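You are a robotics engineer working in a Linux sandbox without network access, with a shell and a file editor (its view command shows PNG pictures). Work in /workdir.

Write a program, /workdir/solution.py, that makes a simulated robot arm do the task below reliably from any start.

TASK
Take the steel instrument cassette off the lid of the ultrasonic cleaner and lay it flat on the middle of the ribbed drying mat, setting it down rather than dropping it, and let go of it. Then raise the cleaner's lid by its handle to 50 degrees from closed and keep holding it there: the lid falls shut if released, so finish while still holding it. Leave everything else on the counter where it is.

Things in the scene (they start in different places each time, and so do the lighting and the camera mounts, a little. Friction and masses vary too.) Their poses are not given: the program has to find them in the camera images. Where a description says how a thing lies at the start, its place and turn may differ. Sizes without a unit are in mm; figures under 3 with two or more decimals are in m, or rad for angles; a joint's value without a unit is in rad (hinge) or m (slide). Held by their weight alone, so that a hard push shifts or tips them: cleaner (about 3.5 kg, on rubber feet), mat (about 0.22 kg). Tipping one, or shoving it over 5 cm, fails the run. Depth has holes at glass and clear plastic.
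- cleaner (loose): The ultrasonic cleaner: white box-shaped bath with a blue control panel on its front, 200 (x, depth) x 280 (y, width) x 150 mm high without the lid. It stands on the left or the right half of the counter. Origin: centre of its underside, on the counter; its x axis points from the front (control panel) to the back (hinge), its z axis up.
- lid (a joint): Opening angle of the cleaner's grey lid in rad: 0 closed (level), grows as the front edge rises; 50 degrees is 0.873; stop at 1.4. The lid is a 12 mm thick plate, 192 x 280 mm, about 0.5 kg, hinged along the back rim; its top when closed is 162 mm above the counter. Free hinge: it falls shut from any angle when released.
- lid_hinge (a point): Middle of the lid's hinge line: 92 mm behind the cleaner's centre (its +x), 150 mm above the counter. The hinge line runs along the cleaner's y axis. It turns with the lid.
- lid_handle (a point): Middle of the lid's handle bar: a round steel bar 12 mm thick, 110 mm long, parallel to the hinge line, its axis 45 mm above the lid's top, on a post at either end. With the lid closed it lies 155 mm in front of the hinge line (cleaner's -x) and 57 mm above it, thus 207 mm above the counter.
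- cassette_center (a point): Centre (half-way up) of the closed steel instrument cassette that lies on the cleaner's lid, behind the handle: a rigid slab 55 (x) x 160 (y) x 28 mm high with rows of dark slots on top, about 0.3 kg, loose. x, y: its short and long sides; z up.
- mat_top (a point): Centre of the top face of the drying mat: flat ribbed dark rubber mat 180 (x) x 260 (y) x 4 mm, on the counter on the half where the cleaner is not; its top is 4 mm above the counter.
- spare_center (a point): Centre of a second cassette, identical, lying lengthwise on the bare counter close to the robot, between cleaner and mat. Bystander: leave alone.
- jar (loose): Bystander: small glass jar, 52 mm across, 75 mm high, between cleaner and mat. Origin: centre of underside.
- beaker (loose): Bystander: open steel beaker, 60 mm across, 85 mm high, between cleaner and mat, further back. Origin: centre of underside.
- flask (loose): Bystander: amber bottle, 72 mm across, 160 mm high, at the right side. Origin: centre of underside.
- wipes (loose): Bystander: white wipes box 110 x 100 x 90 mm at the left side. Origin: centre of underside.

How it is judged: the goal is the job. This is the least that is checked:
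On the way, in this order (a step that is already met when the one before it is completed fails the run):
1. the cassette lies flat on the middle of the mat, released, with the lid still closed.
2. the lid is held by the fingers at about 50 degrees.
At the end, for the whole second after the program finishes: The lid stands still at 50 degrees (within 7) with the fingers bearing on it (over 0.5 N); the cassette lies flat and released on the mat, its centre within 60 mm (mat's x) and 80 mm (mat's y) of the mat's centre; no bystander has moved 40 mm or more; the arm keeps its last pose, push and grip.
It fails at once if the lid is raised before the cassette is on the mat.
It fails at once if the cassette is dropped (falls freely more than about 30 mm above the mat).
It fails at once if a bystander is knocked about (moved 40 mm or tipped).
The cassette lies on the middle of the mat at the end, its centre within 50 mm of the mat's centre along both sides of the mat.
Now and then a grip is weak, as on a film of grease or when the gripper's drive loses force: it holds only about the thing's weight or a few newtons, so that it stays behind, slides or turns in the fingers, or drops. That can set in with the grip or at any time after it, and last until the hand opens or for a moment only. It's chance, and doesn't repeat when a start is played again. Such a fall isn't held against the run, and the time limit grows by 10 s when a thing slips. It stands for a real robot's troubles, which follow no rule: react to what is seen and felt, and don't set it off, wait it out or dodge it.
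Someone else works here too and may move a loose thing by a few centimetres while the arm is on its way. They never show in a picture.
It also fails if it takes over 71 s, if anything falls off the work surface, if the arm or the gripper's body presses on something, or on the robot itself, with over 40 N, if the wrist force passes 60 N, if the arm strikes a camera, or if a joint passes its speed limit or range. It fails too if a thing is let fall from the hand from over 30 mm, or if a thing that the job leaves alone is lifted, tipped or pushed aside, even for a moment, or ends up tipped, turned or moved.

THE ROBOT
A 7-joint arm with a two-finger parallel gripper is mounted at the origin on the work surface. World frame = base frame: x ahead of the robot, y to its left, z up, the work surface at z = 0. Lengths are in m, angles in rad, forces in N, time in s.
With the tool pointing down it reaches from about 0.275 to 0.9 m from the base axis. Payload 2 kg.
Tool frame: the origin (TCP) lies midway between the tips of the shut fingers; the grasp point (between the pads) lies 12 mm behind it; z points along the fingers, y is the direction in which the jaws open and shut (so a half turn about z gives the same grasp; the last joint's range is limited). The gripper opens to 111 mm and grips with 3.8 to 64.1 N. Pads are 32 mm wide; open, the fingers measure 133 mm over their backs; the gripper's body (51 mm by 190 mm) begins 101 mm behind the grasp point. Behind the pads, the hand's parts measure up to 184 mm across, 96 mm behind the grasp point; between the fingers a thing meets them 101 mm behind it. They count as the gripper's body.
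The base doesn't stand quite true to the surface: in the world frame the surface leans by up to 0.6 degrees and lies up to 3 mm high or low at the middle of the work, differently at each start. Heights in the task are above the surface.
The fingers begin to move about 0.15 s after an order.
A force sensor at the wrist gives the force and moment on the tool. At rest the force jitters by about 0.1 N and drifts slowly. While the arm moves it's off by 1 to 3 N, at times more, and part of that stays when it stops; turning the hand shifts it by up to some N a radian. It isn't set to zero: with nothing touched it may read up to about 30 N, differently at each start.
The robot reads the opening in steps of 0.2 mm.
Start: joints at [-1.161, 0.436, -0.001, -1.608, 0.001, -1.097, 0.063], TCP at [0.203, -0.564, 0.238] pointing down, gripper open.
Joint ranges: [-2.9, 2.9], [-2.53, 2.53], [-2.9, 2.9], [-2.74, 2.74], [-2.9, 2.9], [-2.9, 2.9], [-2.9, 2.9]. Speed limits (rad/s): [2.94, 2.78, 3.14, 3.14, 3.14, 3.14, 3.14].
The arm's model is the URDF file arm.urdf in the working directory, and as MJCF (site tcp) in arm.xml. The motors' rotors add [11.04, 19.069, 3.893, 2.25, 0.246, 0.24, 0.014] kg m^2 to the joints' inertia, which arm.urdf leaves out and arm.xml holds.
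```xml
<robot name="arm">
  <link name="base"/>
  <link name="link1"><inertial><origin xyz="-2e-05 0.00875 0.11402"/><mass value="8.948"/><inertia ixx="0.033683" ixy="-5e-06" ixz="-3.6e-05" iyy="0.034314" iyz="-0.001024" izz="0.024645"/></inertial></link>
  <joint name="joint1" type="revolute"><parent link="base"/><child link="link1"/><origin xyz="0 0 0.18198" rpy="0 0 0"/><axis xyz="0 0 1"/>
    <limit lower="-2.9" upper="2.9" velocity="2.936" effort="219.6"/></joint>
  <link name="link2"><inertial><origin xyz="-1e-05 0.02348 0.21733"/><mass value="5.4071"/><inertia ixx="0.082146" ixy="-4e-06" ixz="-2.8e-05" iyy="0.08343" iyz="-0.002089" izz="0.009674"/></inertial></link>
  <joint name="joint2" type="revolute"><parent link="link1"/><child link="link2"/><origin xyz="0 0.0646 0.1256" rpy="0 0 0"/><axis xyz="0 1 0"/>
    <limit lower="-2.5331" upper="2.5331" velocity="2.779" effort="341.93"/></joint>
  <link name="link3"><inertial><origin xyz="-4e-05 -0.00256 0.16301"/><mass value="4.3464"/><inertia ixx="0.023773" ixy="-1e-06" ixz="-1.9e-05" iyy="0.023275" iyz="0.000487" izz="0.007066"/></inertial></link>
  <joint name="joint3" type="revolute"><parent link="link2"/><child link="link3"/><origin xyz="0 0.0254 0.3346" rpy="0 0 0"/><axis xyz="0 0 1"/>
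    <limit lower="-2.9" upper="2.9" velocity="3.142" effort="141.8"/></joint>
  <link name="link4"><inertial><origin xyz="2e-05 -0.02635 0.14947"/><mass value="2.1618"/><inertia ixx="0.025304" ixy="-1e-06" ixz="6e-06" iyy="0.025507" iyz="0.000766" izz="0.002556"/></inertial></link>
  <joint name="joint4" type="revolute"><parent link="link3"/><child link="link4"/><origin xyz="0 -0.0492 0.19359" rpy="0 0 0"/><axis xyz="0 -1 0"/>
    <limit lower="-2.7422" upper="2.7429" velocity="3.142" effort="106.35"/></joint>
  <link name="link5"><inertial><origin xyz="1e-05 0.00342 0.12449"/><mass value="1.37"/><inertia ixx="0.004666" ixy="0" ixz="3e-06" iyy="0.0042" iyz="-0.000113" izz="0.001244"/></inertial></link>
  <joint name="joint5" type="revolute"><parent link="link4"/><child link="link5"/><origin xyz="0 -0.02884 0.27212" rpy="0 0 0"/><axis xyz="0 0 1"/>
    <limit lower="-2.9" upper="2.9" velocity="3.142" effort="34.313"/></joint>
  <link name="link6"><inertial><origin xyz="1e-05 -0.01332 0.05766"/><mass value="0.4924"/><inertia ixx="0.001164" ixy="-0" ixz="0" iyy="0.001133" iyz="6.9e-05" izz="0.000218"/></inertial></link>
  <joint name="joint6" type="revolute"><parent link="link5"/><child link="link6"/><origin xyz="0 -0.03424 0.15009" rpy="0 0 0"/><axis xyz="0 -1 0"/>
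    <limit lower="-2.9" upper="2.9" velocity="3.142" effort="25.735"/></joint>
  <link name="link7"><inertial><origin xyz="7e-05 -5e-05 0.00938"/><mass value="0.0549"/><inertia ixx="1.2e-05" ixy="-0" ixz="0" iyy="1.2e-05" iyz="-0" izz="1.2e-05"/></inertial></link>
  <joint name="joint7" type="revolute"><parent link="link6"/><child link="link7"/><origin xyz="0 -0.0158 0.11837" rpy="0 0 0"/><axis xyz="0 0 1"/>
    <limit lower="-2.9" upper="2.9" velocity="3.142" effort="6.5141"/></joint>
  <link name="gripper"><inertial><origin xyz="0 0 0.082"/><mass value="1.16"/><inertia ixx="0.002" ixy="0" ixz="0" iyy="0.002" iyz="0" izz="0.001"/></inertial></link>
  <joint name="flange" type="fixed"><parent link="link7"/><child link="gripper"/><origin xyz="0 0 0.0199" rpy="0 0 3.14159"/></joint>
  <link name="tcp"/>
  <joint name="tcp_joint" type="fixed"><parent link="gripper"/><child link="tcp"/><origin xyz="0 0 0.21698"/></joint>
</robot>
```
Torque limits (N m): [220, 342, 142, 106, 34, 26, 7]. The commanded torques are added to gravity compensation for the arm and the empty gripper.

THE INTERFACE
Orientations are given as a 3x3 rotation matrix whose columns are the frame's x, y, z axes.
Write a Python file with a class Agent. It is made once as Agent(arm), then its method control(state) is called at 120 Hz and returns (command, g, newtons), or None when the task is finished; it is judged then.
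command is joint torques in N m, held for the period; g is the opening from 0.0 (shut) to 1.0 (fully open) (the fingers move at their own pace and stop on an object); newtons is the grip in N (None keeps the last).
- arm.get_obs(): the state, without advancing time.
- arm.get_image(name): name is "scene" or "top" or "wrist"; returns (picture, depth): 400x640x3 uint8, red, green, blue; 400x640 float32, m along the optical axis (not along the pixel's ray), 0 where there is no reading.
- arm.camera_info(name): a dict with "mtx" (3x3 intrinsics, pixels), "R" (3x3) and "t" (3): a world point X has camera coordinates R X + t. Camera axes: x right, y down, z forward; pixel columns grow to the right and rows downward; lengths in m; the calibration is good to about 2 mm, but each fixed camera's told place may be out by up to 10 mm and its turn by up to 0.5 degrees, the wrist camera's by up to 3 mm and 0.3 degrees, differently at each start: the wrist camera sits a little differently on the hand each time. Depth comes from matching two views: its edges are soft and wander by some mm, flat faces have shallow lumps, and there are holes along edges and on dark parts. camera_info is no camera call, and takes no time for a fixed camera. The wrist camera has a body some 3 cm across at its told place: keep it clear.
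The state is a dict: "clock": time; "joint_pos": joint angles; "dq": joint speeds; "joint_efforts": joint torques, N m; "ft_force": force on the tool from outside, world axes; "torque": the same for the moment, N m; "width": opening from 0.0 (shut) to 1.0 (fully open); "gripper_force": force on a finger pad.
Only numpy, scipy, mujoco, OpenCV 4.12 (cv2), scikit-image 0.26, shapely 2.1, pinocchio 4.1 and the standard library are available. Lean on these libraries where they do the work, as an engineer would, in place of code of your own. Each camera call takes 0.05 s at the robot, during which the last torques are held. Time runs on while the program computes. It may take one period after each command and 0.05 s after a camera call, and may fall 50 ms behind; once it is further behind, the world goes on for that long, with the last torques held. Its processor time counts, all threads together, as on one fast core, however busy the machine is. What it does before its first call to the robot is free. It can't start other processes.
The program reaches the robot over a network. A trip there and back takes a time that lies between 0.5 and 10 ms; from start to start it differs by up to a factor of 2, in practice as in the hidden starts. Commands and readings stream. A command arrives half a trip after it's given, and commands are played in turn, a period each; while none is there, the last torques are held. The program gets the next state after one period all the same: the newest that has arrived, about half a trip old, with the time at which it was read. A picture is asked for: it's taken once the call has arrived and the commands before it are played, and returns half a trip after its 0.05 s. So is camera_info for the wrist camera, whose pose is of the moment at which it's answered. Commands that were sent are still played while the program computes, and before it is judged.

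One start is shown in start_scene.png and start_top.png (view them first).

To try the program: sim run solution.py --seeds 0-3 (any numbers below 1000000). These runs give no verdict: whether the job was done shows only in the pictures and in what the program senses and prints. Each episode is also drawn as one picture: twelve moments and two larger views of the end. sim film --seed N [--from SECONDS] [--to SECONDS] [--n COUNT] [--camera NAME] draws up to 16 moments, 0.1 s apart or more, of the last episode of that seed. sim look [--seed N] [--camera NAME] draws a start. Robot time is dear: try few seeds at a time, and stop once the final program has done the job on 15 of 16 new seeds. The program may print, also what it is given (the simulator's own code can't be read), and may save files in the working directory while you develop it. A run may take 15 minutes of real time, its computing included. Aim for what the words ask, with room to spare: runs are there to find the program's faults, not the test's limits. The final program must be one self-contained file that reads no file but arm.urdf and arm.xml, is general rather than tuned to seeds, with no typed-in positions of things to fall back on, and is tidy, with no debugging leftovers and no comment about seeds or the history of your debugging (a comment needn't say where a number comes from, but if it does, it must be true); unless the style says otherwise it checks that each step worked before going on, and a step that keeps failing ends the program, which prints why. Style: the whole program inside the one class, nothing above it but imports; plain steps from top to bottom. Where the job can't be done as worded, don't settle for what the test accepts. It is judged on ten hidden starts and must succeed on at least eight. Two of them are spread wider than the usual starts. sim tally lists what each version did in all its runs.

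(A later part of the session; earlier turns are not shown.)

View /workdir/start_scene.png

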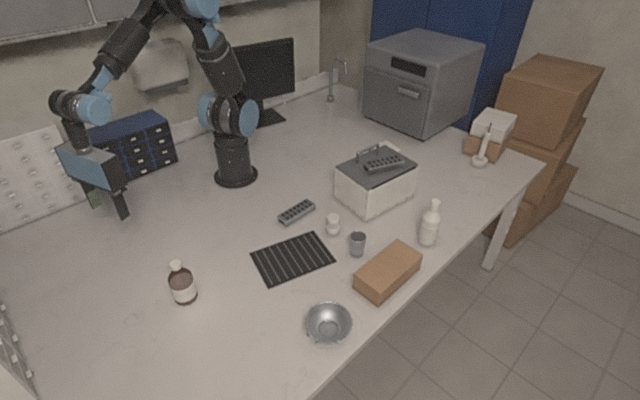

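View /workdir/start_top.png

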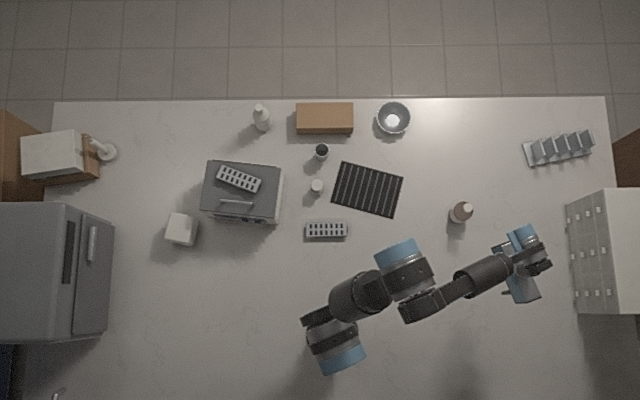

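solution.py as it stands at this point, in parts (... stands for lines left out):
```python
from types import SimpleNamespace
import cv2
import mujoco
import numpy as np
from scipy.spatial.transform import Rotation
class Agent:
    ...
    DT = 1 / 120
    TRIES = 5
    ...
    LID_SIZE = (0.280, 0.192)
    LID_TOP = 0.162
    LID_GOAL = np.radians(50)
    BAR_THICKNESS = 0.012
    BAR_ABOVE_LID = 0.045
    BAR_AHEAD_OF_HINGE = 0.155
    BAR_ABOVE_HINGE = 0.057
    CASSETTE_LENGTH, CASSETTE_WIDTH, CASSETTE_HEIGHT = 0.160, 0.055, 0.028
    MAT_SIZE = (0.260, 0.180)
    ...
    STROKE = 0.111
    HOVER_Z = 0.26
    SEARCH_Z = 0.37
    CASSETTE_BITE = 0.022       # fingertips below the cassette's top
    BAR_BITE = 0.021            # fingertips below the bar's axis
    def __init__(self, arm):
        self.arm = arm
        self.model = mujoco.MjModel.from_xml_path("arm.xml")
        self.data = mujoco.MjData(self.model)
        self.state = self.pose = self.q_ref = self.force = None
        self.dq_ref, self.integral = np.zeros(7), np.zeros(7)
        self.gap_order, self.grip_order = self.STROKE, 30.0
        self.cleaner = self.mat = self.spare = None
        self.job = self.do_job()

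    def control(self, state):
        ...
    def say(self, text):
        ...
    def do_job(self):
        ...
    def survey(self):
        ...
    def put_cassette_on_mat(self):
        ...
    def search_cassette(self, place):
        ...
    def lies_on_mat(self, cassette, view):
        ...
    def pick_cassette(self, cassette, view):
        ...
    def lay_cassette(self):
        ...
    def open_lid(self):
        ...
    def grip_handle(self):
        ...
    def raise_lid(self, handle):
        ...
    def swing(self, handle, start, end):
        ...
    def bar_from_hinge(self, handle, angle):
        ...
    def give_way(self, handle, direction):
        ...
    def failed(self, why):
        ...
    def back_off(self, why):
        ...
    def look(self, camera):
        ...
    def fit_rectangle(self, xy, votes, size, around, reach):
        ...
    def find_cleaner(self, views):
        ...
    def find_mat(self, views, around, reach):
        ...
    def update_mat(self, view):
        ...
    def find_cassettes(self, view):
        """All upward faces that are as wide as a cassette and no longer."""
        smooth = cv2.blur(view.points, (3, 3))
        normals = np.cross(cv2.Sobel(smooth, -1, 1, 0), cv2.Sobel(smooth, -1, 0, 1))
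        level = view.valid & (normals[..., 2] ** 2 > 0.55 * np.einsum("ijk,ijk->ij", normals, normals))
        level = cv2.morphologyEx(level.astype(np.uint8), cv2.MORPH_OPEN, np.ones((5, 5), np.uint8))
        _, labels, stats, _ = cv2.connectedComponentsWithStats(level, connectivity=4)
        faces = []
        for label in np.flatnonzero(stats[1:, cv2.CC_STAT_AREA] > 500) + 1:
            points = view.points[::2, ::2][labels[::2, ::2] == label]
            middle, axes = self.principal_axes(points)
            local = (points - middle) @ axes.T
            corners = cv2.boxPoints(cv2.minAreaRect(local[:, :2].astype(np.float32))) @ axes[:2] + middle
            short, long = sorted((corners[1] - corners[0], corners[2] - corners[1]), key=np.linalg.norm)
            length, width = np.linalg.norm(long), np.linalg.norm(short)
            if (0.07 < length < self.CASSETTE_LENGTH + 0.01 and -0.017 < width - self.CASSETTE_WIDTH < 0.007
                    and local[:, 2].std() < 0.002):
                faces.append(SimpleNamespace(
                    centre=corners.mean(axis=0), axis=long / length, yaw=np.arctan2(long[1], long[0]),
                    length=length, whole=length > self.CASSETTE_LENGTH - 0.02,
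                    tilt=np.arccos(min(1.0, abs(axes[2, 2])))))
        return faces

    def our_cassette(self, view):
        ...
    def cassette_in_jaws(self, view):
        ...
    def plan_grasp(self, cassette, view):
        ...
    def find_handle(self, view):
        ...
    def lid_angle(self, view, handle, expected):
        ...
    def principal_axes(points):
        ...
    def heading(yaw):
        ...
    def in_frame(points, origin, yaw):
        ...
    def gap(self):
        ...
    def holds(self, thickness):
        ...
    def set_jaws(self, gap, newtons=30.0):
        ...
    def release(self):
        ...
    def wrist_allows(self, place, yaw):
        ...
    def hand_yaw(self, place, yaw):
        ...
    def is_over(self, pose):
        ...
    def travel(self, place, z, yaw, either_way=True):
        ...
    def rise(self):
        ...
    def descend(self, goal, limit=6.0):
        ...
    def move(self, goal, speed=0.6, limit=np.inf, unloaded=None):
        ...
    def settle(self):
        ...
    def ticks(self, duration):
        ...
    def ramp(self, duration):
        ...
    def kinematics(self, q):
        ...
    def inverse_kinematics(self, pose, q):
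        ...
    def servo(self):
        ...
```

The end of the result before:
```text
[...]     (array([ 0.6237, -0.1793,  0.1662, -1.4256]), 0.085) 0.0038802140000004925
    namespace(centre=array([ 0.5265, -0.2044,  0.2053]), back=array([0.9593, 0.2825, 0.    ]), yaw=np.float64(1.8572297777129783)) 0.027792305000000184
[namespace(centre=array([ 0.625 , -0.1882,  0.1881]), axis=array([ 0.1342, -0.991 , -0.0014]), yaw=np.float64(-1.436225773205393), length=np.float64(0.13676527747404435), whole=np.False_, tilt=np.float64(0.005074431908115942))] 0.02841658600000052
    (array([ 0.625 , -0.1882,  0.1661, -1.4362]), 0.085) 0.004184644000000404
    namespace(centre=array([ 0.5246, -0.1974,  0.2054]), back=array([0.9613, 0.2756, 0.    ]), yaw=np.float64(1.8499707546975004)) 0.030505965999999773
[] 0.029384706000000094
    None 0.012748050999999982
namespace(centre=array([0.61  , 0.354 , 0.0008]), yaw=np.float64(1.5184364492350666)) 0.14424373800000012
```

```bash
cd /workdir; python - <<'E'
s=open('solution.py').read()
s=s.replace('''            points = view.points[::2, ::2][labels[::2, ::2] == label]
''','''            pixels = labels[::2, ::2] == label
            points, grey = view.points[::2, ::2][pixels], view.grey[::2, ::2][pixels]
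''')
s=s.replace('''            if (0.07 < length < self.CASSETTE_LENGTH + 0.01 and -0.017 < width - self.CASSETTE_WIDTH < 0.007
                    and local[:, 2].std() < 0.002):
''','''            whole = length > self.CASSETTE_LENGTH - 0.02
            slotted = grey.std() > 0.12 * grey.mean()
            in_reach_of_tips = np.linalg.norm(middle - self.pose[:3]) < 0.07
            if (0.06 < length < self.CASSETTE_LENGTH + 0.01 and -0.017 < width - self.CASSETTE_WIDTH < 0.007
                    and local[:, 2].std() < 0.002 and (whole or slotted or in_reach_of_tips)):
''')
s=s.replace('''length=length, whole=length > self.CASSETTE_LENGTH - 0.02,
                    tilt=''','''length=length, whole=whole, tilt=''')
s=s.replace('''        self.arm = arm
''','''        cv2.setNumThreads(1)
        self.arm = arm
''')
open('solution.py','w').write(s)
E
cat solution.py dbg_tail.py > dbg.py; sim run dbg.py --seeds 1-2
```

```text
seed 1: ran (30.32 s)
  peaks (forces smoothed over 0.04 s; joint_speed as a share of its limit): {'wrist_N': 12.55, 'joint_speed': 0.48}
  printed:
     19.3 s  cassette is [-2. -0. 28.] mm from the mat's centre
     29.0 s  holding the lid at 50.6 degrees
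    data/r_16287889.pkl cleaner namespace(centre=array([ 0.577, -0.171,  0.   ]), yaw=np.float64(1.8325957145940461)) mat namespace(centre=array([0.61      , 0.354     , 0.00065666]), yaw=np.float64(1.5184364492350666)) spare [0.4419919  0.04691799 0.02613111]
seed 2: ran (29.63 s, 0.05 s of it while the program computed)
  peaks (forces smoothed over 0.04 s; joint_speed as a share of its limit): {'wrist_N': 15.59, 'joint_speed': 0.34}; upsets: ['mat was moved 19 mm at 14.0 s']
  printed:
     18.8 s  cassette is [14. 18. 28.] mm from the mat's centre
     28.3 s  holding the lid at 50.5 degrees
    data/r_16284709.pkl cleaner namespace(centre=array([0.559, 0.315, 0.   ]), yaw=np.float64(1.361356816555577)) mat namespace(centre=array([ 0.619     , -0.159     ,  0.00173181]), yaw=np.float64(1.3089969389957472)) spare [0.42555318 0.01162577 0.02620511]
seed 1 drawn, picture: /workdir/pics/film_5_1.png
seed 2 drawn, picture: /workdir/pics/film_5_2.png
2 run
```

View /workdir/pics/film_5_2.png

```bash
cd /workdir; cat > lg.py <<'E'
import pickle,numpy as np,sys
np.set_printoptions(precision=1,suppress=True,linewidth=200)
shots,L,msgs=pickle.load(open(sys.argv[1],'rb'))
a,b,st=float(sys.argv[2]),float(sys.argv[3]),int(sys.argv[4])
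print([round(s[1],1) for s in shots],msgs)
for r in L[(L[:,0]>a)&(L[:,0]<b)][::st]: print('%.2f'%r[0],r[1:4]*1e3,'%.2f'%r[4],(r[5:8]-r[1:4])*1e3,'F',r[8:11]-L[5,8:11],'gap %.1f f %.1f ord %.0f'%(r[11]*1e3,r[12],r[13]*1e3))
E
python lg.py data/r_16284709.pkl 6 30 18
```

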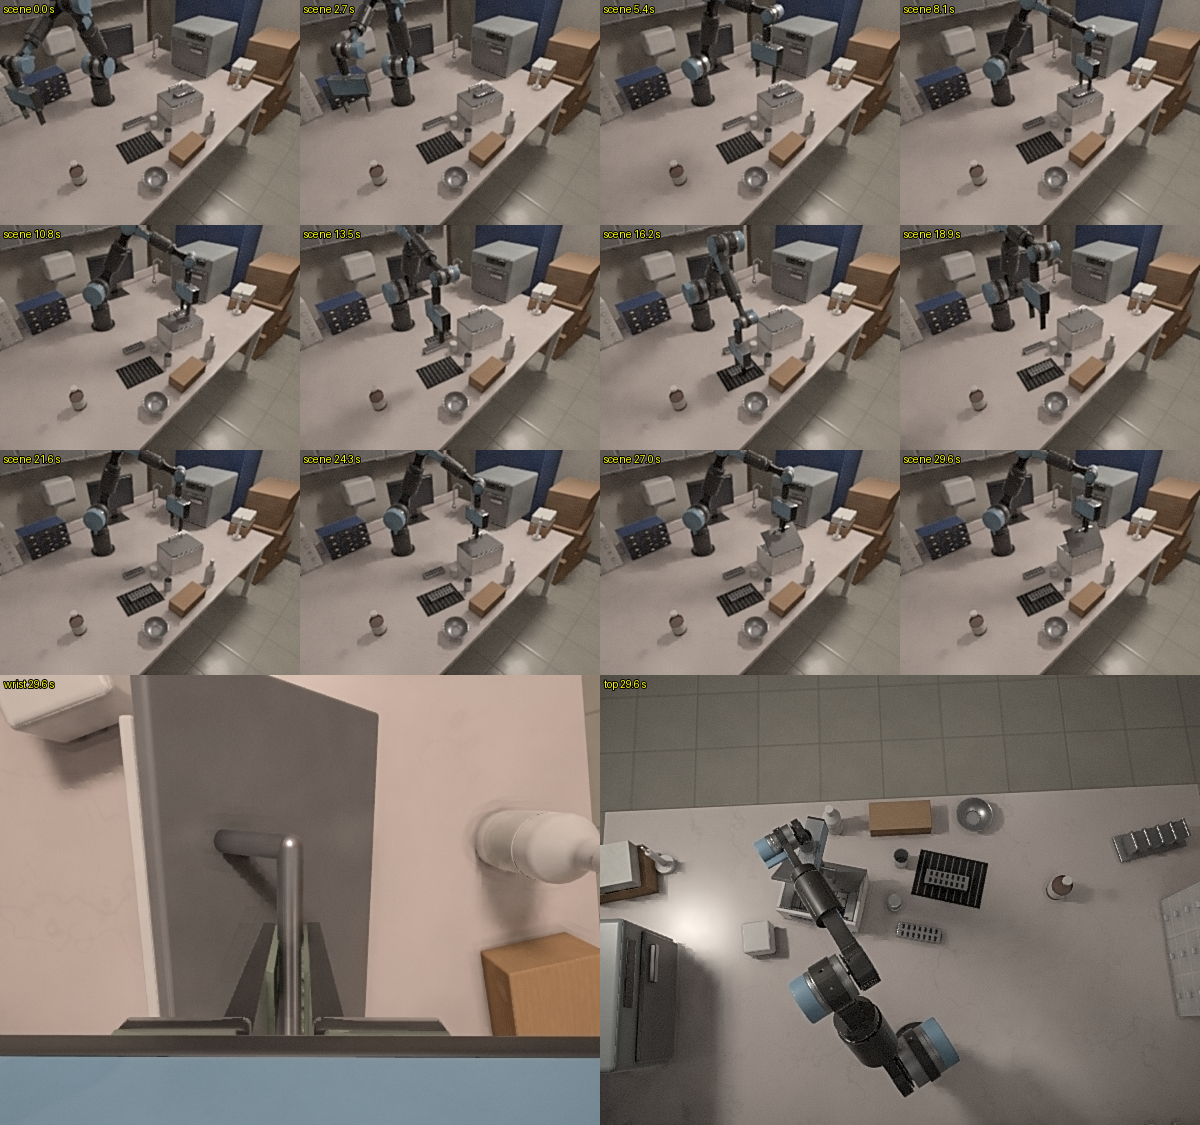

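```text
[0.2, 0.3, 5.2, 6.3, 7.2, 9.6, 10.6, 12.8, 18.3, 20.4, 21.3, 23.7, 28.3] [(18.8083, "cassette is [14. 18. 28.] mm from the mat's centre"), (28.2833, 'holding the lid at 50.5 degrees')]
6.01 [559.4 311.  370. ] 1.57 [ 0.1 -2.9 -0. ] F [-1.6  2.2 -0.3] gap 111.0 f 0.0 ord 111
6.16 [559. 315. 370.] 1.57 [-0.3  0.1  0.1] F [-1.2  0.8  0.1] gap 111.0 f 0.0 ord 111
6.36 [559.1 315.  369.4] 1.57 [-0.3  0.8  0.3] F [-1.1  0.7  0.6] gap 111.0 f 0.0 ord 111
6.51 [562.7 315.8 350.8] 1.52 [-1.6  0.2  3.3] F [-1.5  0.6  1.9] gap 111.0 f 0.0 ord 111
6.66 [570.9 317.7 308.7] 1.41 [-1.5 -0.1  5.6] F [-1.8 -0.1 -0.8] gap 111.0 f 0.0 ord 111
6.81 [578.2 319.4 271. ] 1.32 [-0.9 -0.2  4.8] F [ 0.5  1.4 -0.6] gap 111.0 f 0.0 ord 111
6.96 [580.3 319.8 260. ] 1.29 [-0.3 -0.3  1.4] F [-0.8  1.2 -0.6] gap 111.0 f 0.0 ord 111
7.11 [580.3 319.8 260. ] 1.29 [ 0.2 -0.1 -0.6] F [-1.   1.   0.1] gap 111.0 f 0.0 ord 111
7.31 [580.3 319.8 260. ] 1.29 [ 0.2 -0.2 -0.7] F [-1.1  1.1  0.3] gap 111.0 f 0.0 ord 85
7.46 [580.3 319.8 260. ] 1.29 [ 0.2 -0.2 -0.7] F [-1.2  1.2  0.2] gap 92.3 f 0.0 ord 85
7.61 [580.3 319.8 260. ] 1.29 [ 0.2 -0.2 -0.7] F [-0.9  1.2  0.3] gap 85.2 f 0.0 ord 85
7.76 [580.3 319.8 260. ] 1.29 [ 0.2 -0.2 -0.6] F [-1.3  0.8 -0. ] gap 85.0 f 0.0 ord 85
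7.91 [580.2 319.7 254.7] 1.29 [ 0.2 -0.2  1.6] F [-1.4  0.8  1.9] gap 85.0 f 0.0 ord 85
8.06 [579.5 318.9 226.4] 1.28 [0.  0.1 4.1] F [-1.4  1.2  0.5] gap 85.0 f 0.0 ord 85
8.21 [579.  318.3 204.8] 1.28 [0.1 0.1 3.1] F [-1.3  1.  -1.6] gap 85.0 f 0.0 ord 85
8.36 [579.  318.2 203.5] 1.28 [ 0.1 -0.1  0.4] F [-1.3  1.  -0. ] gap 85.0 f 0.0 ord 85
8.51 [579.  318.2 201.4] 1.28 [-0.  -0.1 -0.2] F [-1.1  0.7 -0.2] gap 85.0 f 0.0 ord 85
8.66 [579.  318.2 195.8] 1.28 [-0.  -0.   0.5] F [-0.9  1.   0.1] gap 85.0 f 0.0 ord 85
8.81 [579.  318.2 187.6] 1.28 [ 0. -0.  1.] F [-0.6  0.4  0.4] gap 85.0 f 0.0 ord 85
8.96 [579.  318.2 179. ] 1.28 [ 0. -0.  1.] F [-1.5  1.  -0.2] gap 85.0 f 0.0 ord 85
9.11 [579.  318.2 172.4] 1.28 [ 0.  -0.   0.7] F [-1.3  1.  -0.2] gap 85.0 f 0.0 ord 85
9.26 [579.  318.2 169.1] 1.28 [ 0.  -0.   0.3] F [-0.8  1.1 -0.4] gap 85.0 f 0.0 ord 85
9.41 [579.  318.2 168.6] 1.28 [ 0.  -0.  -0.1] F [-1.2  1.   0.1] gap 85.0 f 0.0 ord 85
9.62 [579.  318.2 168.6] 1.28 [ 0.  -0.  -0.1] F [-1.  1. -0.] gap 85.0 f 0.0 ord 0
9.77 [579.  318.2 168.6] 1.28 [ 0.  -0.  -0.1] F [-0.8  1.1  0.1] gap 78.8 f 0.0 ord 0
9.92 [579.  318.2 168.6] 1.28 [-0.1  0.  -0.1] F [-0.8  0.3  0.4] gap 54.7 f 44.9 ord 0
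10.07 [579.  318.2 170.5] 1.28 [-0.1  0.1 -1.5] F [-1.3  0.8 -4.7] gap 54.7 f 44.9 ord 0
10.22 [579.  318.2 180.8] 1.28 [ 0.3  0.4 -2.7] F [-1.   0.9 -3.6] gap 54.7 f 44.9 ord 0
10.37 [579.  318.2 186.6] 1.28 [ 0.1  0.3 -1.5] F [-1.1  1.  -3.5] gap 54.7 f 44.9 ord 0
10.52 [579.  318.2 186.6] 1.28 [-0.1  0.2 -0.2] F [-0.9  1.  -4.1] gap 54.7 f 44.9 ord 0
10.72 [579.  318.2 196.1] 1.28 [-0.2  0.2 -1.5] F [-0.6  1.7 -6. ] gap 54.7 f 44.9 ord 0
10.87 [579.  318.2 229.5] 1.28 [ 0.1  0.3 -4. ] F [-1.1  0.7 -3.7] gap 54.7 f 44.9 ord 0
11.02 [579.  318.2 256.7] 1.28 [ 0.1  0.3 -3.3] F [-1.3  1.1 -1.9] gap 54.7 f 44.9 ord 0
11.17 [579.  318.1 260. ] 1.28 [-0.3  0.3 -0.5] F [-1.1  1.6 -3.7] gap 54.7 f 44.9 ord 0
11.32 [579.6 308.8 260. ] 1.28 [-0.6  1.8  1.3] F [-1.6  2.7 -3.6] gap 54.7 f 44.9 ord 0
11.47 [581.6 276.  260. ] 1.28 [-1.2  4.4  0.9] F [-0.9  3.  -3.9] gap 54.7 f 44.9 ord 0
11.62 [585.2 216.6 260. ] 1.29 [-0.6  7.8  0.3] F [-0.7  3.  -4.7] gap 54.7 f 44.9 ord 0
11.77 [590.  137.1 260. ] 1.29 [-0.2 10.2  0.2] F [-1.1  2.4 -3. ] gap 54.7 f 44.9 ord 0
11.92 [595.4  49.7 260. ] 1.30 [-0.1 10.9 -0. ] F [-0.8  1.2 -3.5] gap 54.7 f 44.9 ord 0
12.07 [600.3 -31.4 260. ] 1.30 [-0.4  9.7 -0.2] F [-0.7  0.1 -4. ] gap 54.7 f 44.9 ord 0
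12.22 [604.1 -93.5 260. ] 1.31 [ 0.2  6.9 -0.3] F [ 0.3 -0.9 -3.6] gap 54.7 f 44.9 ord 0
12.37 [ 606.3 -129.3  260. ] 1.31 [-0.3  3.1 -0.1] F [-1.4 -0.3 -4.1] gap 54.7 f 44.9 ord 0
12.52 [ 607.  -140.6  260. ] 1.31 [-0.4  0.2 -0. ] F [-0.8 -0.3 -4.3] gap 54.7 f 44.9 ord 0
12.67 [ 607. -141.  260.] 1.31 [-0.2 -1.  -0. ] F [-1.3  0.7 -3.9] gap 54.7 f 44.9 ord 0
12.87 [ 607. -141.  260.] 1.31 [-0.1 -1.   0.1] F [-1.3  1.2 -3.6] gap 54.7 f 44.9 ord 0
13.02 [ 607. -141.  260.] 1.31 [ 0.  -0.6  0.1] F [-1.1  0.8 -3.8] gap 54.7 f 44.9 ord 0
13.17 [ 607. -141.  260.] 1.31 [ 0.1 -0.3  0.1] F [-1.1  1.  -3.7] gap 54.7 f 44.9 ord 0
13.32 [ 607. -141.  260.] 1.31 [ 0.2 -0.1  0.1] F [-1.   1.1 -3.9] gap 54.7 f 44.9 ord 0
13.47 [ 607.  -141.   259.4] 1.31 [-0.   0.   0.5] F [-1.   0.9 -3.4] gap 54.7 f 44.9 ord 0
13.62 [ 606.9 -141.   253.3] 1.31 [-1.1  0.3  1.3] F [-0.9  0.7 -2.8] gap 54.7 f 44.9 ord 0
13.77 [ 606.8 -141.1  238.2] 1.31 [-0.6  0.2  2.2] F [-1.   1.2 -3.5] gap 54.7 f 44.9 ord 0
13.92 [ 606.5 -141.2  213.5] 1.31 [-0.1  0.3  3.2] F [-0.8  1.3 -3. ] gap 54.7 f 44.9 ord 0
14.07 [ 606.1 -141.3  181.2] 1.31 [0.1 0.4 4. ] F [-0.5  0.7 -3. ] gap 54.7 f 44.9 ord 0
14.22 [ 605.7 -141.5  144.8] 1.31 [0.2 0.3 4.3] F [-1.7  0.9 -4.1] gap 54.7 f 44.9 ord 0
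14.37 [ 605.3 -141.7  108.9] 1.31 [0.1 0.1 4.2] F [-0.4  0.6 -4.1] gap 54.7 f 44.9 ord 0
14.52 [ 605.  -141.8   77.6] 1.31 [ 0.1 -0.   3.5] F [-1.3  0.9 -4.9] gap 54.7 f 44.9 ord 0
14.67 [ 604.7 -141.9   54.4] 1.31 [-0.  -0.   2.4] F [-0.7  1.6 -3.8] gap 54.7 f 44.9 ord 0
14.82 [ 604.6 -141.9   40.9] 1.31 [-0.1 -0.   1.1] F [-1.4  0.8 -4.6] gap 54.7 f 44.9 ord 0
14.97 [ 604.5 -142.    36.2] 1.31 [-0.  -0.1  0.1] F [-1.2  1.1 -4.1] gap 54.7 f 44.9 ord 0
15.12 [ 604.5 -142.    35.8] 1.31 [-0.  -0.1 -0.3] F [-1.4  1.2 -3.7] gap 54.7 f 44.9 ord 0
15.27 [ 604.5 -142.    34.2] 1.31 [-0.  -0.1  0. ] F [-1.3  1.  -3.7] gap 54.7 f 44.9 ord 0
15.42 [ 604.5 -142.    29.1] 1.31 [ 0.  -0.1  0.6] F [-0.8  0.9 -3.4] gap 54.7 f 44.9 ord 0
15.57 [ 604.5 -142.    21.3] 1.31 [-0.  -0.1  1. ] F [-1.3  1.5 -3.4] gap 54.7 f 44.9 ord 0
15.72 [ 604.5 -142.    12.6] 1.31 [-0.  -0.1  1. ] F [-0.7  0.9 -3.8] gap 54.7 f 44.9 ord 0
15.87 [ 604.5 -142.1    7. ] 1.31 [-0.  0. -0.] F [-5.6  5.5 33.5] gap 54.9 f 29.9 ord 75
16.02 [ 604.5 -142.1    7. ] 1.31 [-0.1 -0.   0.1] F [-1.6  1.6  0.5] gap 55.1 f 0.6 ord 75
16.17 [ 604.5 -142.1    7. ] 1.31 [ 0.3 -0.1  0.1] F [-1.1  1.1  0.2] gap 73.2 f 0.0 ord 75
16.32 [ 604.5 -142.1    7. ] 1.31 [ 0.3 -0.2  0.1] F [-1.2  1.1  0.1] gap 74.8 f 0.0 ord 75
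16.47 [ 604.5 -142.1   10.1] 1.31 [ 0.6 -0.2 -1.3] F [-0.9  0.5 -1.5] gap 74.8 f 0.0 ord 75
16.62 [ 604.5 -142.1   36.5] 1.31 [ 0.6 -0.2 -4.3] F [-1.5  1.2 -2.3] gap 74.8 f 0.0 ord 75
16.77 [ 604.5 -142.1   91.6] 1.31 [ 0.8 -0.2 -7.4] F [-1.8  0.5 -0.7] gap 74.8 f 0.0 ord 75
16.92 [ 604.5 -142.1  160.5] 1.31 [ 0.8 -0.2 -8.8] F [-0.6  0.   1.6] gap 74.8 f 0.0 ord 75
17.07 [ 604.5 -142.1  220.4] 1.31 [ 0.3 -0.1 -7.2] F [-0.5  2.1  0.9] gap 74.8 f 0.0 ord 75
17.22 [ 604.5 -142.1  253.6] 1.31 [-0.4  0.1 -3.4] F [-1.3  1.3  1.3] gap 74.8 f 0.0 ord 75
17.37 [ 604.5 -142.1  260. ] 1.31 [-0.6  0.1  0.1] F [-1.   1.3  0.3] gap 74.8 f 0.0 ord 75
17.52 [ 604.5 -142.1  268.4] 1.31 [-0.4  0.1 -0.4] F [-1.   1.1 -1.5] gap 74.8 f 0.0 ord 111
17.67 [ 604.5 -142.1  303.6] 1.31 [ 0.1 -0.  -3.8] F [-1.7  0.9 -1.1] gap 102.8 f 0.0 ord 111
17.82 [ 604.5 -142.1  346.9] 1.31 [ 0.4 -0.  -5.1] F [-0.3  0.9  1. ] gap 110.6 f 0.0 ord 111
17.97 [ 604.5 -142.1  368.7] 1.31 [-0.1  0.1 -2.5] F [-1.   0.9  1.1] gap 111.0 f 0.0 ord 111
18.12 [ 604.5 -142.1  370. ] 1.31 [-0.3  0.1  0.3] F [-0.8  1.   0.2] gap 111.0 f 0.0 ord 111
18.32 [ 604.5 -142.1  370. ] 1.31 [-0.2  0.1  0.8] F [-1.   1.1  0.2] gap 111.0 f 0.0 ord 111
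18.48 [ 604.5 -142.1  370. ] 1.31 [-0.2  0.1  0.8] F [-1.1  1.2 -0.3] gap 111.0 f 0.0 ord 111
18.62 [ 604.5 -142.1  370. ] 1.31 [-0.2  0.1  0.8] F [-0.8  0.9  0.1] gap 111.0 f 0.0 ord 111
18.77 [ 604.5 -142.1  370. ] 1.31 [-0.2  0.1  0.7] F [-1.   1.3  0.1] gap 111.0 f 0.0 ord 111
18.93 [ 604.3 -139.6  370. ] 1.31 [-0.5 -0.7  0.1] F [-0.9  0.1 -0.5] gap 111.0 f 0.0 ord 111
19.07 [ 602.3 -119.8  370. ] 1.31 [-0.2 -2.8 -0.2] F [-1.4 -1.  -0.8] gap 111.0 f 0.0 ord 111
19.23 [597.7 -73.6 370. ] 1.32 [ 0.6 -6.  -0.1] F [-0.8 -0.9  0.5] gap 111.0 f 0.0 ord 111
19.38 [590.7  -3.3 370. ] 1.32 [ 1.5 -8.8  0. ] F [-1.1  0.8 -1. ] gap 111.0 f 0.0 ord 111
19.52 [582.2  81.6 370. ] 1.33 [  1.8 -10.3  -0. ] F [-0.5  0.5 -0.4] gap 111.0 f 0.0 ord 111
19.68 [573.7 167.2 370. ] 1.34 [ 2.2 -9.9 -0.3] F [-0.6  0.9  0.1] gap 111.0 f 0.0 ord 111
19.82 [566.5 239.8 370. ] 1.35 [ 1.5 -7.8 -0.2] F [-1.1  2.2  0.2] gap 111.0 f 0.0 ord 111
19.98 [561.6 288.9 370. ] 1.36 [ 0.2 -4.8 -0.1] F [-1.4  1.7  0.1] gap 111.0 f 0.0 ord 111
20.12 [559.4 311.5 370. ] 1.36 [-0.5 -1.5 -0. ] F [-1.1  1.9 -0.3] gap 111.0 f 0.0 ord 111
20.27 [559. 315. 370.] 1.36 [-0.5  0.6 -0. ] F [-1.   1.  -0.2] gap 111.0 f 0.0 ord 111
20.48 [558.8 315.  369.7] 1.36 [-0.2  0.9  0.3] F [-0.4  1.2  0.8] gap 111.0 f 0.0 ord 111
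20.62 [550.8 315.6 355. ] 1.36 [ 0.2 -0.1  2.2] F [-0.8  1.4  1. ] gap 111.0 f 0.0 ord 111
20.77 [530.3 317.  317.4] 1.35 [ 2.2 -0.2  4.8] F [-0.8  1.4  0.1] gap 111.0 f 0.0 ord 111
20.93 [508.9 318.6 278.3] 1.34 [2.6 0.  4.8] F [-1.9  1.1 -0.6] gap 111.0 f 0.0 ord 111
21.07 [499.3 319.2 260.8] 1.34 [ 1.  -0.1  2. ] F [-1.3  1.3 -0.8] gap 111.0 f 0.0 ord 111
21.23 [498.9 319.3 260. ] 1.34 [-0.3 -0.1 -0.3] F [-1.5  0.8  0. ] gap 111.0 f 0.0 ord 111
21.43 [498.9 319.3 260. ] 1.34 [-0.4  0.  -0.6] F [-1.1  1.   0.1] gap 111.0 f 0.0 ord 60
21.57 [498.9 319.3 260. ] 1.34 [-0.4  0.  -0.6] F [-1.2  1.  -0.1] gap 91.0 f 0.0 ord 60
21.73 [498.9 319.3 260. ] 1.34 [-0.3  0.1 -0.6] F [-1.   1.  -0.2] gap 62.2 f 0.0 ord 60
21.88 [498.9 319.3 260. ] 1.34 [ 0.   0.3 -0.2] F [-0.8  0.6  0.2] gap 60.1 f 0.0 ord 60
22.02 [498.9 319.3 260. ] 1.34 [0.3 0.5 0. ] F [-1.2  0.6  0.2] gap 60.1 f 0.0 ord 60
22.18 [498.5 318.7 246.8] 1.33 [-0.2  0.2  2.6] F [-0.7  0.8  1.7] gap 60.1 f 0.0 ord 60
22.32 [497.8 317.8 224.4] 1.33 [-0.2  0.1  3. ] F [-1.1  0.6 -0.8] gap 60.1 f 0.0 ord 60
22.48 [497.8 317.7 221.8] 1.33 [-0.   0.   0.9] F [-1.2  0.7  0.1] gap 60.1 f 0.0 ord 60
22.62 [497.8 317.7 220. ] 1.33 [-0.1 -0.  -0. ] F [-1.   0.6  0.3] gap 60.1 f 0.0 ord 60
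22.77 [497.8 317.7 214.8] 1.33 [-0.  -0.   0.5] F [-1.2  0.6  0.5] gap 60.1 f 0.0 ord 60
22.93 [497.8 317.7 206.8] 1.33 [-0.  -0.   0.9] F [-1.2  0.8 -0.1] gap 60.1 f 0.0 ord 60
23.07 [497.8 317.7 198.2] 1.33 [-0. -0.  1.] F [-1.2  1.  -0.2] gap 60.1 f 0.0 ord 60
23.23 [497.8 317.7 191.3] 1.33 [ 0.  -0.   0.8] F [-0.7  1.   0.1] gap 60.1 f 0.0 ord 60
23.38 [497.8 317.7 187.6] 1.33 [ 0.  -0.   0.3] F [-1.2  1.1  0.1] gap 60.1 f 0.0 ord 60
23.52 [497.8 317.7 186.9] 1.33 [ 0.  0. -0.] F [-1.3  0.7  0.3] gap 60.1 f 0.0 ord 60
23.73 [497.8 317.7 186.9] 1.33 [ 0.2  0.1 -0.1] F [-1.   1.   0.2] gap 60.1 f 0.0 ord 20
23.88 [497.8 317.7 186.9] 1.33 [ 0.2  0.1 -0.2] F [-1.   0.8  0.4] gap 56.6 f 0.0 ord 20
24.03 [497.8 317.7 186.9] 1.33 [ 0.2  0.1 -0.2] F [-1.3  1.1  0.2] gap 24.6 f 0.0 ord 20
24.18 [497.8 317.7 186.9] 1.33 [ 0.2  0.1 -0.2] F [-1.   1.   0.4] gap 20.2 f 0.0 ord 20
24.33 [497.8 317.7 186.9] 1.33 [ 0.2  0.1 -0.2] F [-1.2  0.9  0.3] gap 20.0 f 0.0 ord 0
24.48 [497.8 317.7 186.9] 1.33 [ 0.2  0.1 -0.2] F [-1.4  0.9  0.4] gap 16.8 f 0.0 ord 0
24.63 [497.7 317.7 186.9] 1.33 [-0.7  0.2 -0.3] F [-1.5  2.2  1.2] gap 11.1 f 24.8 ord 0
24.78 [497.7 317.7 186.9] 1.33 [-0.7  0.2 -0.3] F [-1.4  2.   1.3] gap 11.1 f 24.8 ord 0
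24.93 [497.7 317.7 186.9] 1.33 [-0.6  0.2 -0.3] F [-1.9  2.4  1.3] gap 11.1 f 24.8 ord 0
25.08 [497.8 317.7 187.2] 1.33 [-0.7  0.2 -0.5] F [-1.8  2.6 -0.6] gap 11.1 f 24.8 ord 0
25.23 [498.2 317.6 188.3] 1.33 [-0.9  0.3 -1.1] F [-3.5  2.2 -3. ] gap 11.1 f 24.9 ord 0
25.38 [499.1 317.3 190.7] 1.33 [-0.9  0.3 -1. ] F [-3.8  1.9 -3.6] gap 11.1 f 24.9 ord 0
25.53 [500.6 316.9 194.6] 1.33 [-0.9  0.2 -0.9] F [-3.6  1.9 -4.1] gap 11.1 f 24.8 ord 0
25.68 [503.  316.3 200. ] 1.33 [-0.8  0.2 -0.9] F [-3.7  2.  -4.1] gap 11.1 f 24.9 ord 0
25.83 [506.4 315.5 207. ] 1.33 [-0.8  0.1 -0.9] F [-3.5  1.7 -4.1] gap 10.9 f 25.1 ord 0
25.98 [510.8 314.4 215.1] 1.33 [-0.7  0.  -1. ] F [-3.2  1.4 -4.6] gap 10.9 f 25.4 ord 0
26.13 [516.5 313.  224.1] 1.33 [-0.5 -0.1 -1.1] F [-3.1  1.5 -5. ] gap 10.7 f 25.6 ord 0
26.28 [523.3 311.3 233.5] 1.33 [-0.2 -0.2 -1.1] F [-1.5  0.5 -7.1] gap 10.7 f 25.5 ord 0
26.43 [531.4 309.3 242.6] 1.33 [ 0.1 -0.3 -0.5] F [-0.5  0.2 -6.7] gap 10.7 f 25.5 ord 0
26.58 [540.3 307.1 251.2] 1.33 [-0.4 -0.3 -0.5] F [-1.5  1.  -6.8] gap 10.7 f 25.5 ord 0
26.73 [549.5 304.8 259. ] 1.33 [-0.6 -0.4 -0.6] F [-2.   1.6 -6.2] gap 10.7 f 25.5 ord 0
26.88 [558.7 302.4 265.8] 1.33 [-1.  -0.3 -0.6] F [-2.5  1.2 -6. ] gap 10.7 f 25.5 ord 0
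27.03 [567.6 300.2 271.3] 1.33 [-1.4 -0.3 -0.6] F [-3.5  1.5 -5.3] gap 10.7 f 25.5 ord 0
27.18 [575.6 298.3 275.6] 1.33 [-1.5 -0.3 -0.4] F [-3.2  1.1 -5.5] gap 10.7 f 25.6 ord 0
27.33 [582.3 296.6 278.8] 1.33 [-1.4 -0.3 -0.3] F [-3.2  0.3 -5.4] gap 10.7 f 25.5 ord 0
27.48 [587.6 295.3 281.1] 1.33 [-1.2 -0.3 -0.2] F [-4.   0.3 -3.7] gap 10.7 f 25.4 ord 0
27.63 [591.3 294.3 282.7] 1.33 [-0.9 -0.4 -0.1] F [-4.6 -0.3 -3.6] gap 10.7 f 25.4 ord 0
27.78 [593.5 293.8 283.5] 1.33 [-0.7 -0.4 -0.1] F [-4.3 -0.9 -3.7] gap 10.7 f 25.3 ord 0
27.93 [594.5 293.5 283.9] 1.33 [-0.5 -0.5  0. ] F [-4.5 -1.  -3.7] gap 10.7 f 25.5 ord 0
28.08 [594.8 293.5 284. ] 1.33 [-0.4 -0.5  0. ] F [-4.7 -1.2 -3. ] gap 10.7 f 25.5 ord 0
28.28 [594.8 293.5 284. ] 1.33 [-0.3 -0.5  0.1] F [-4.9 -1.2 -3.4] gap 10.7 f 25.5 ord 0
```

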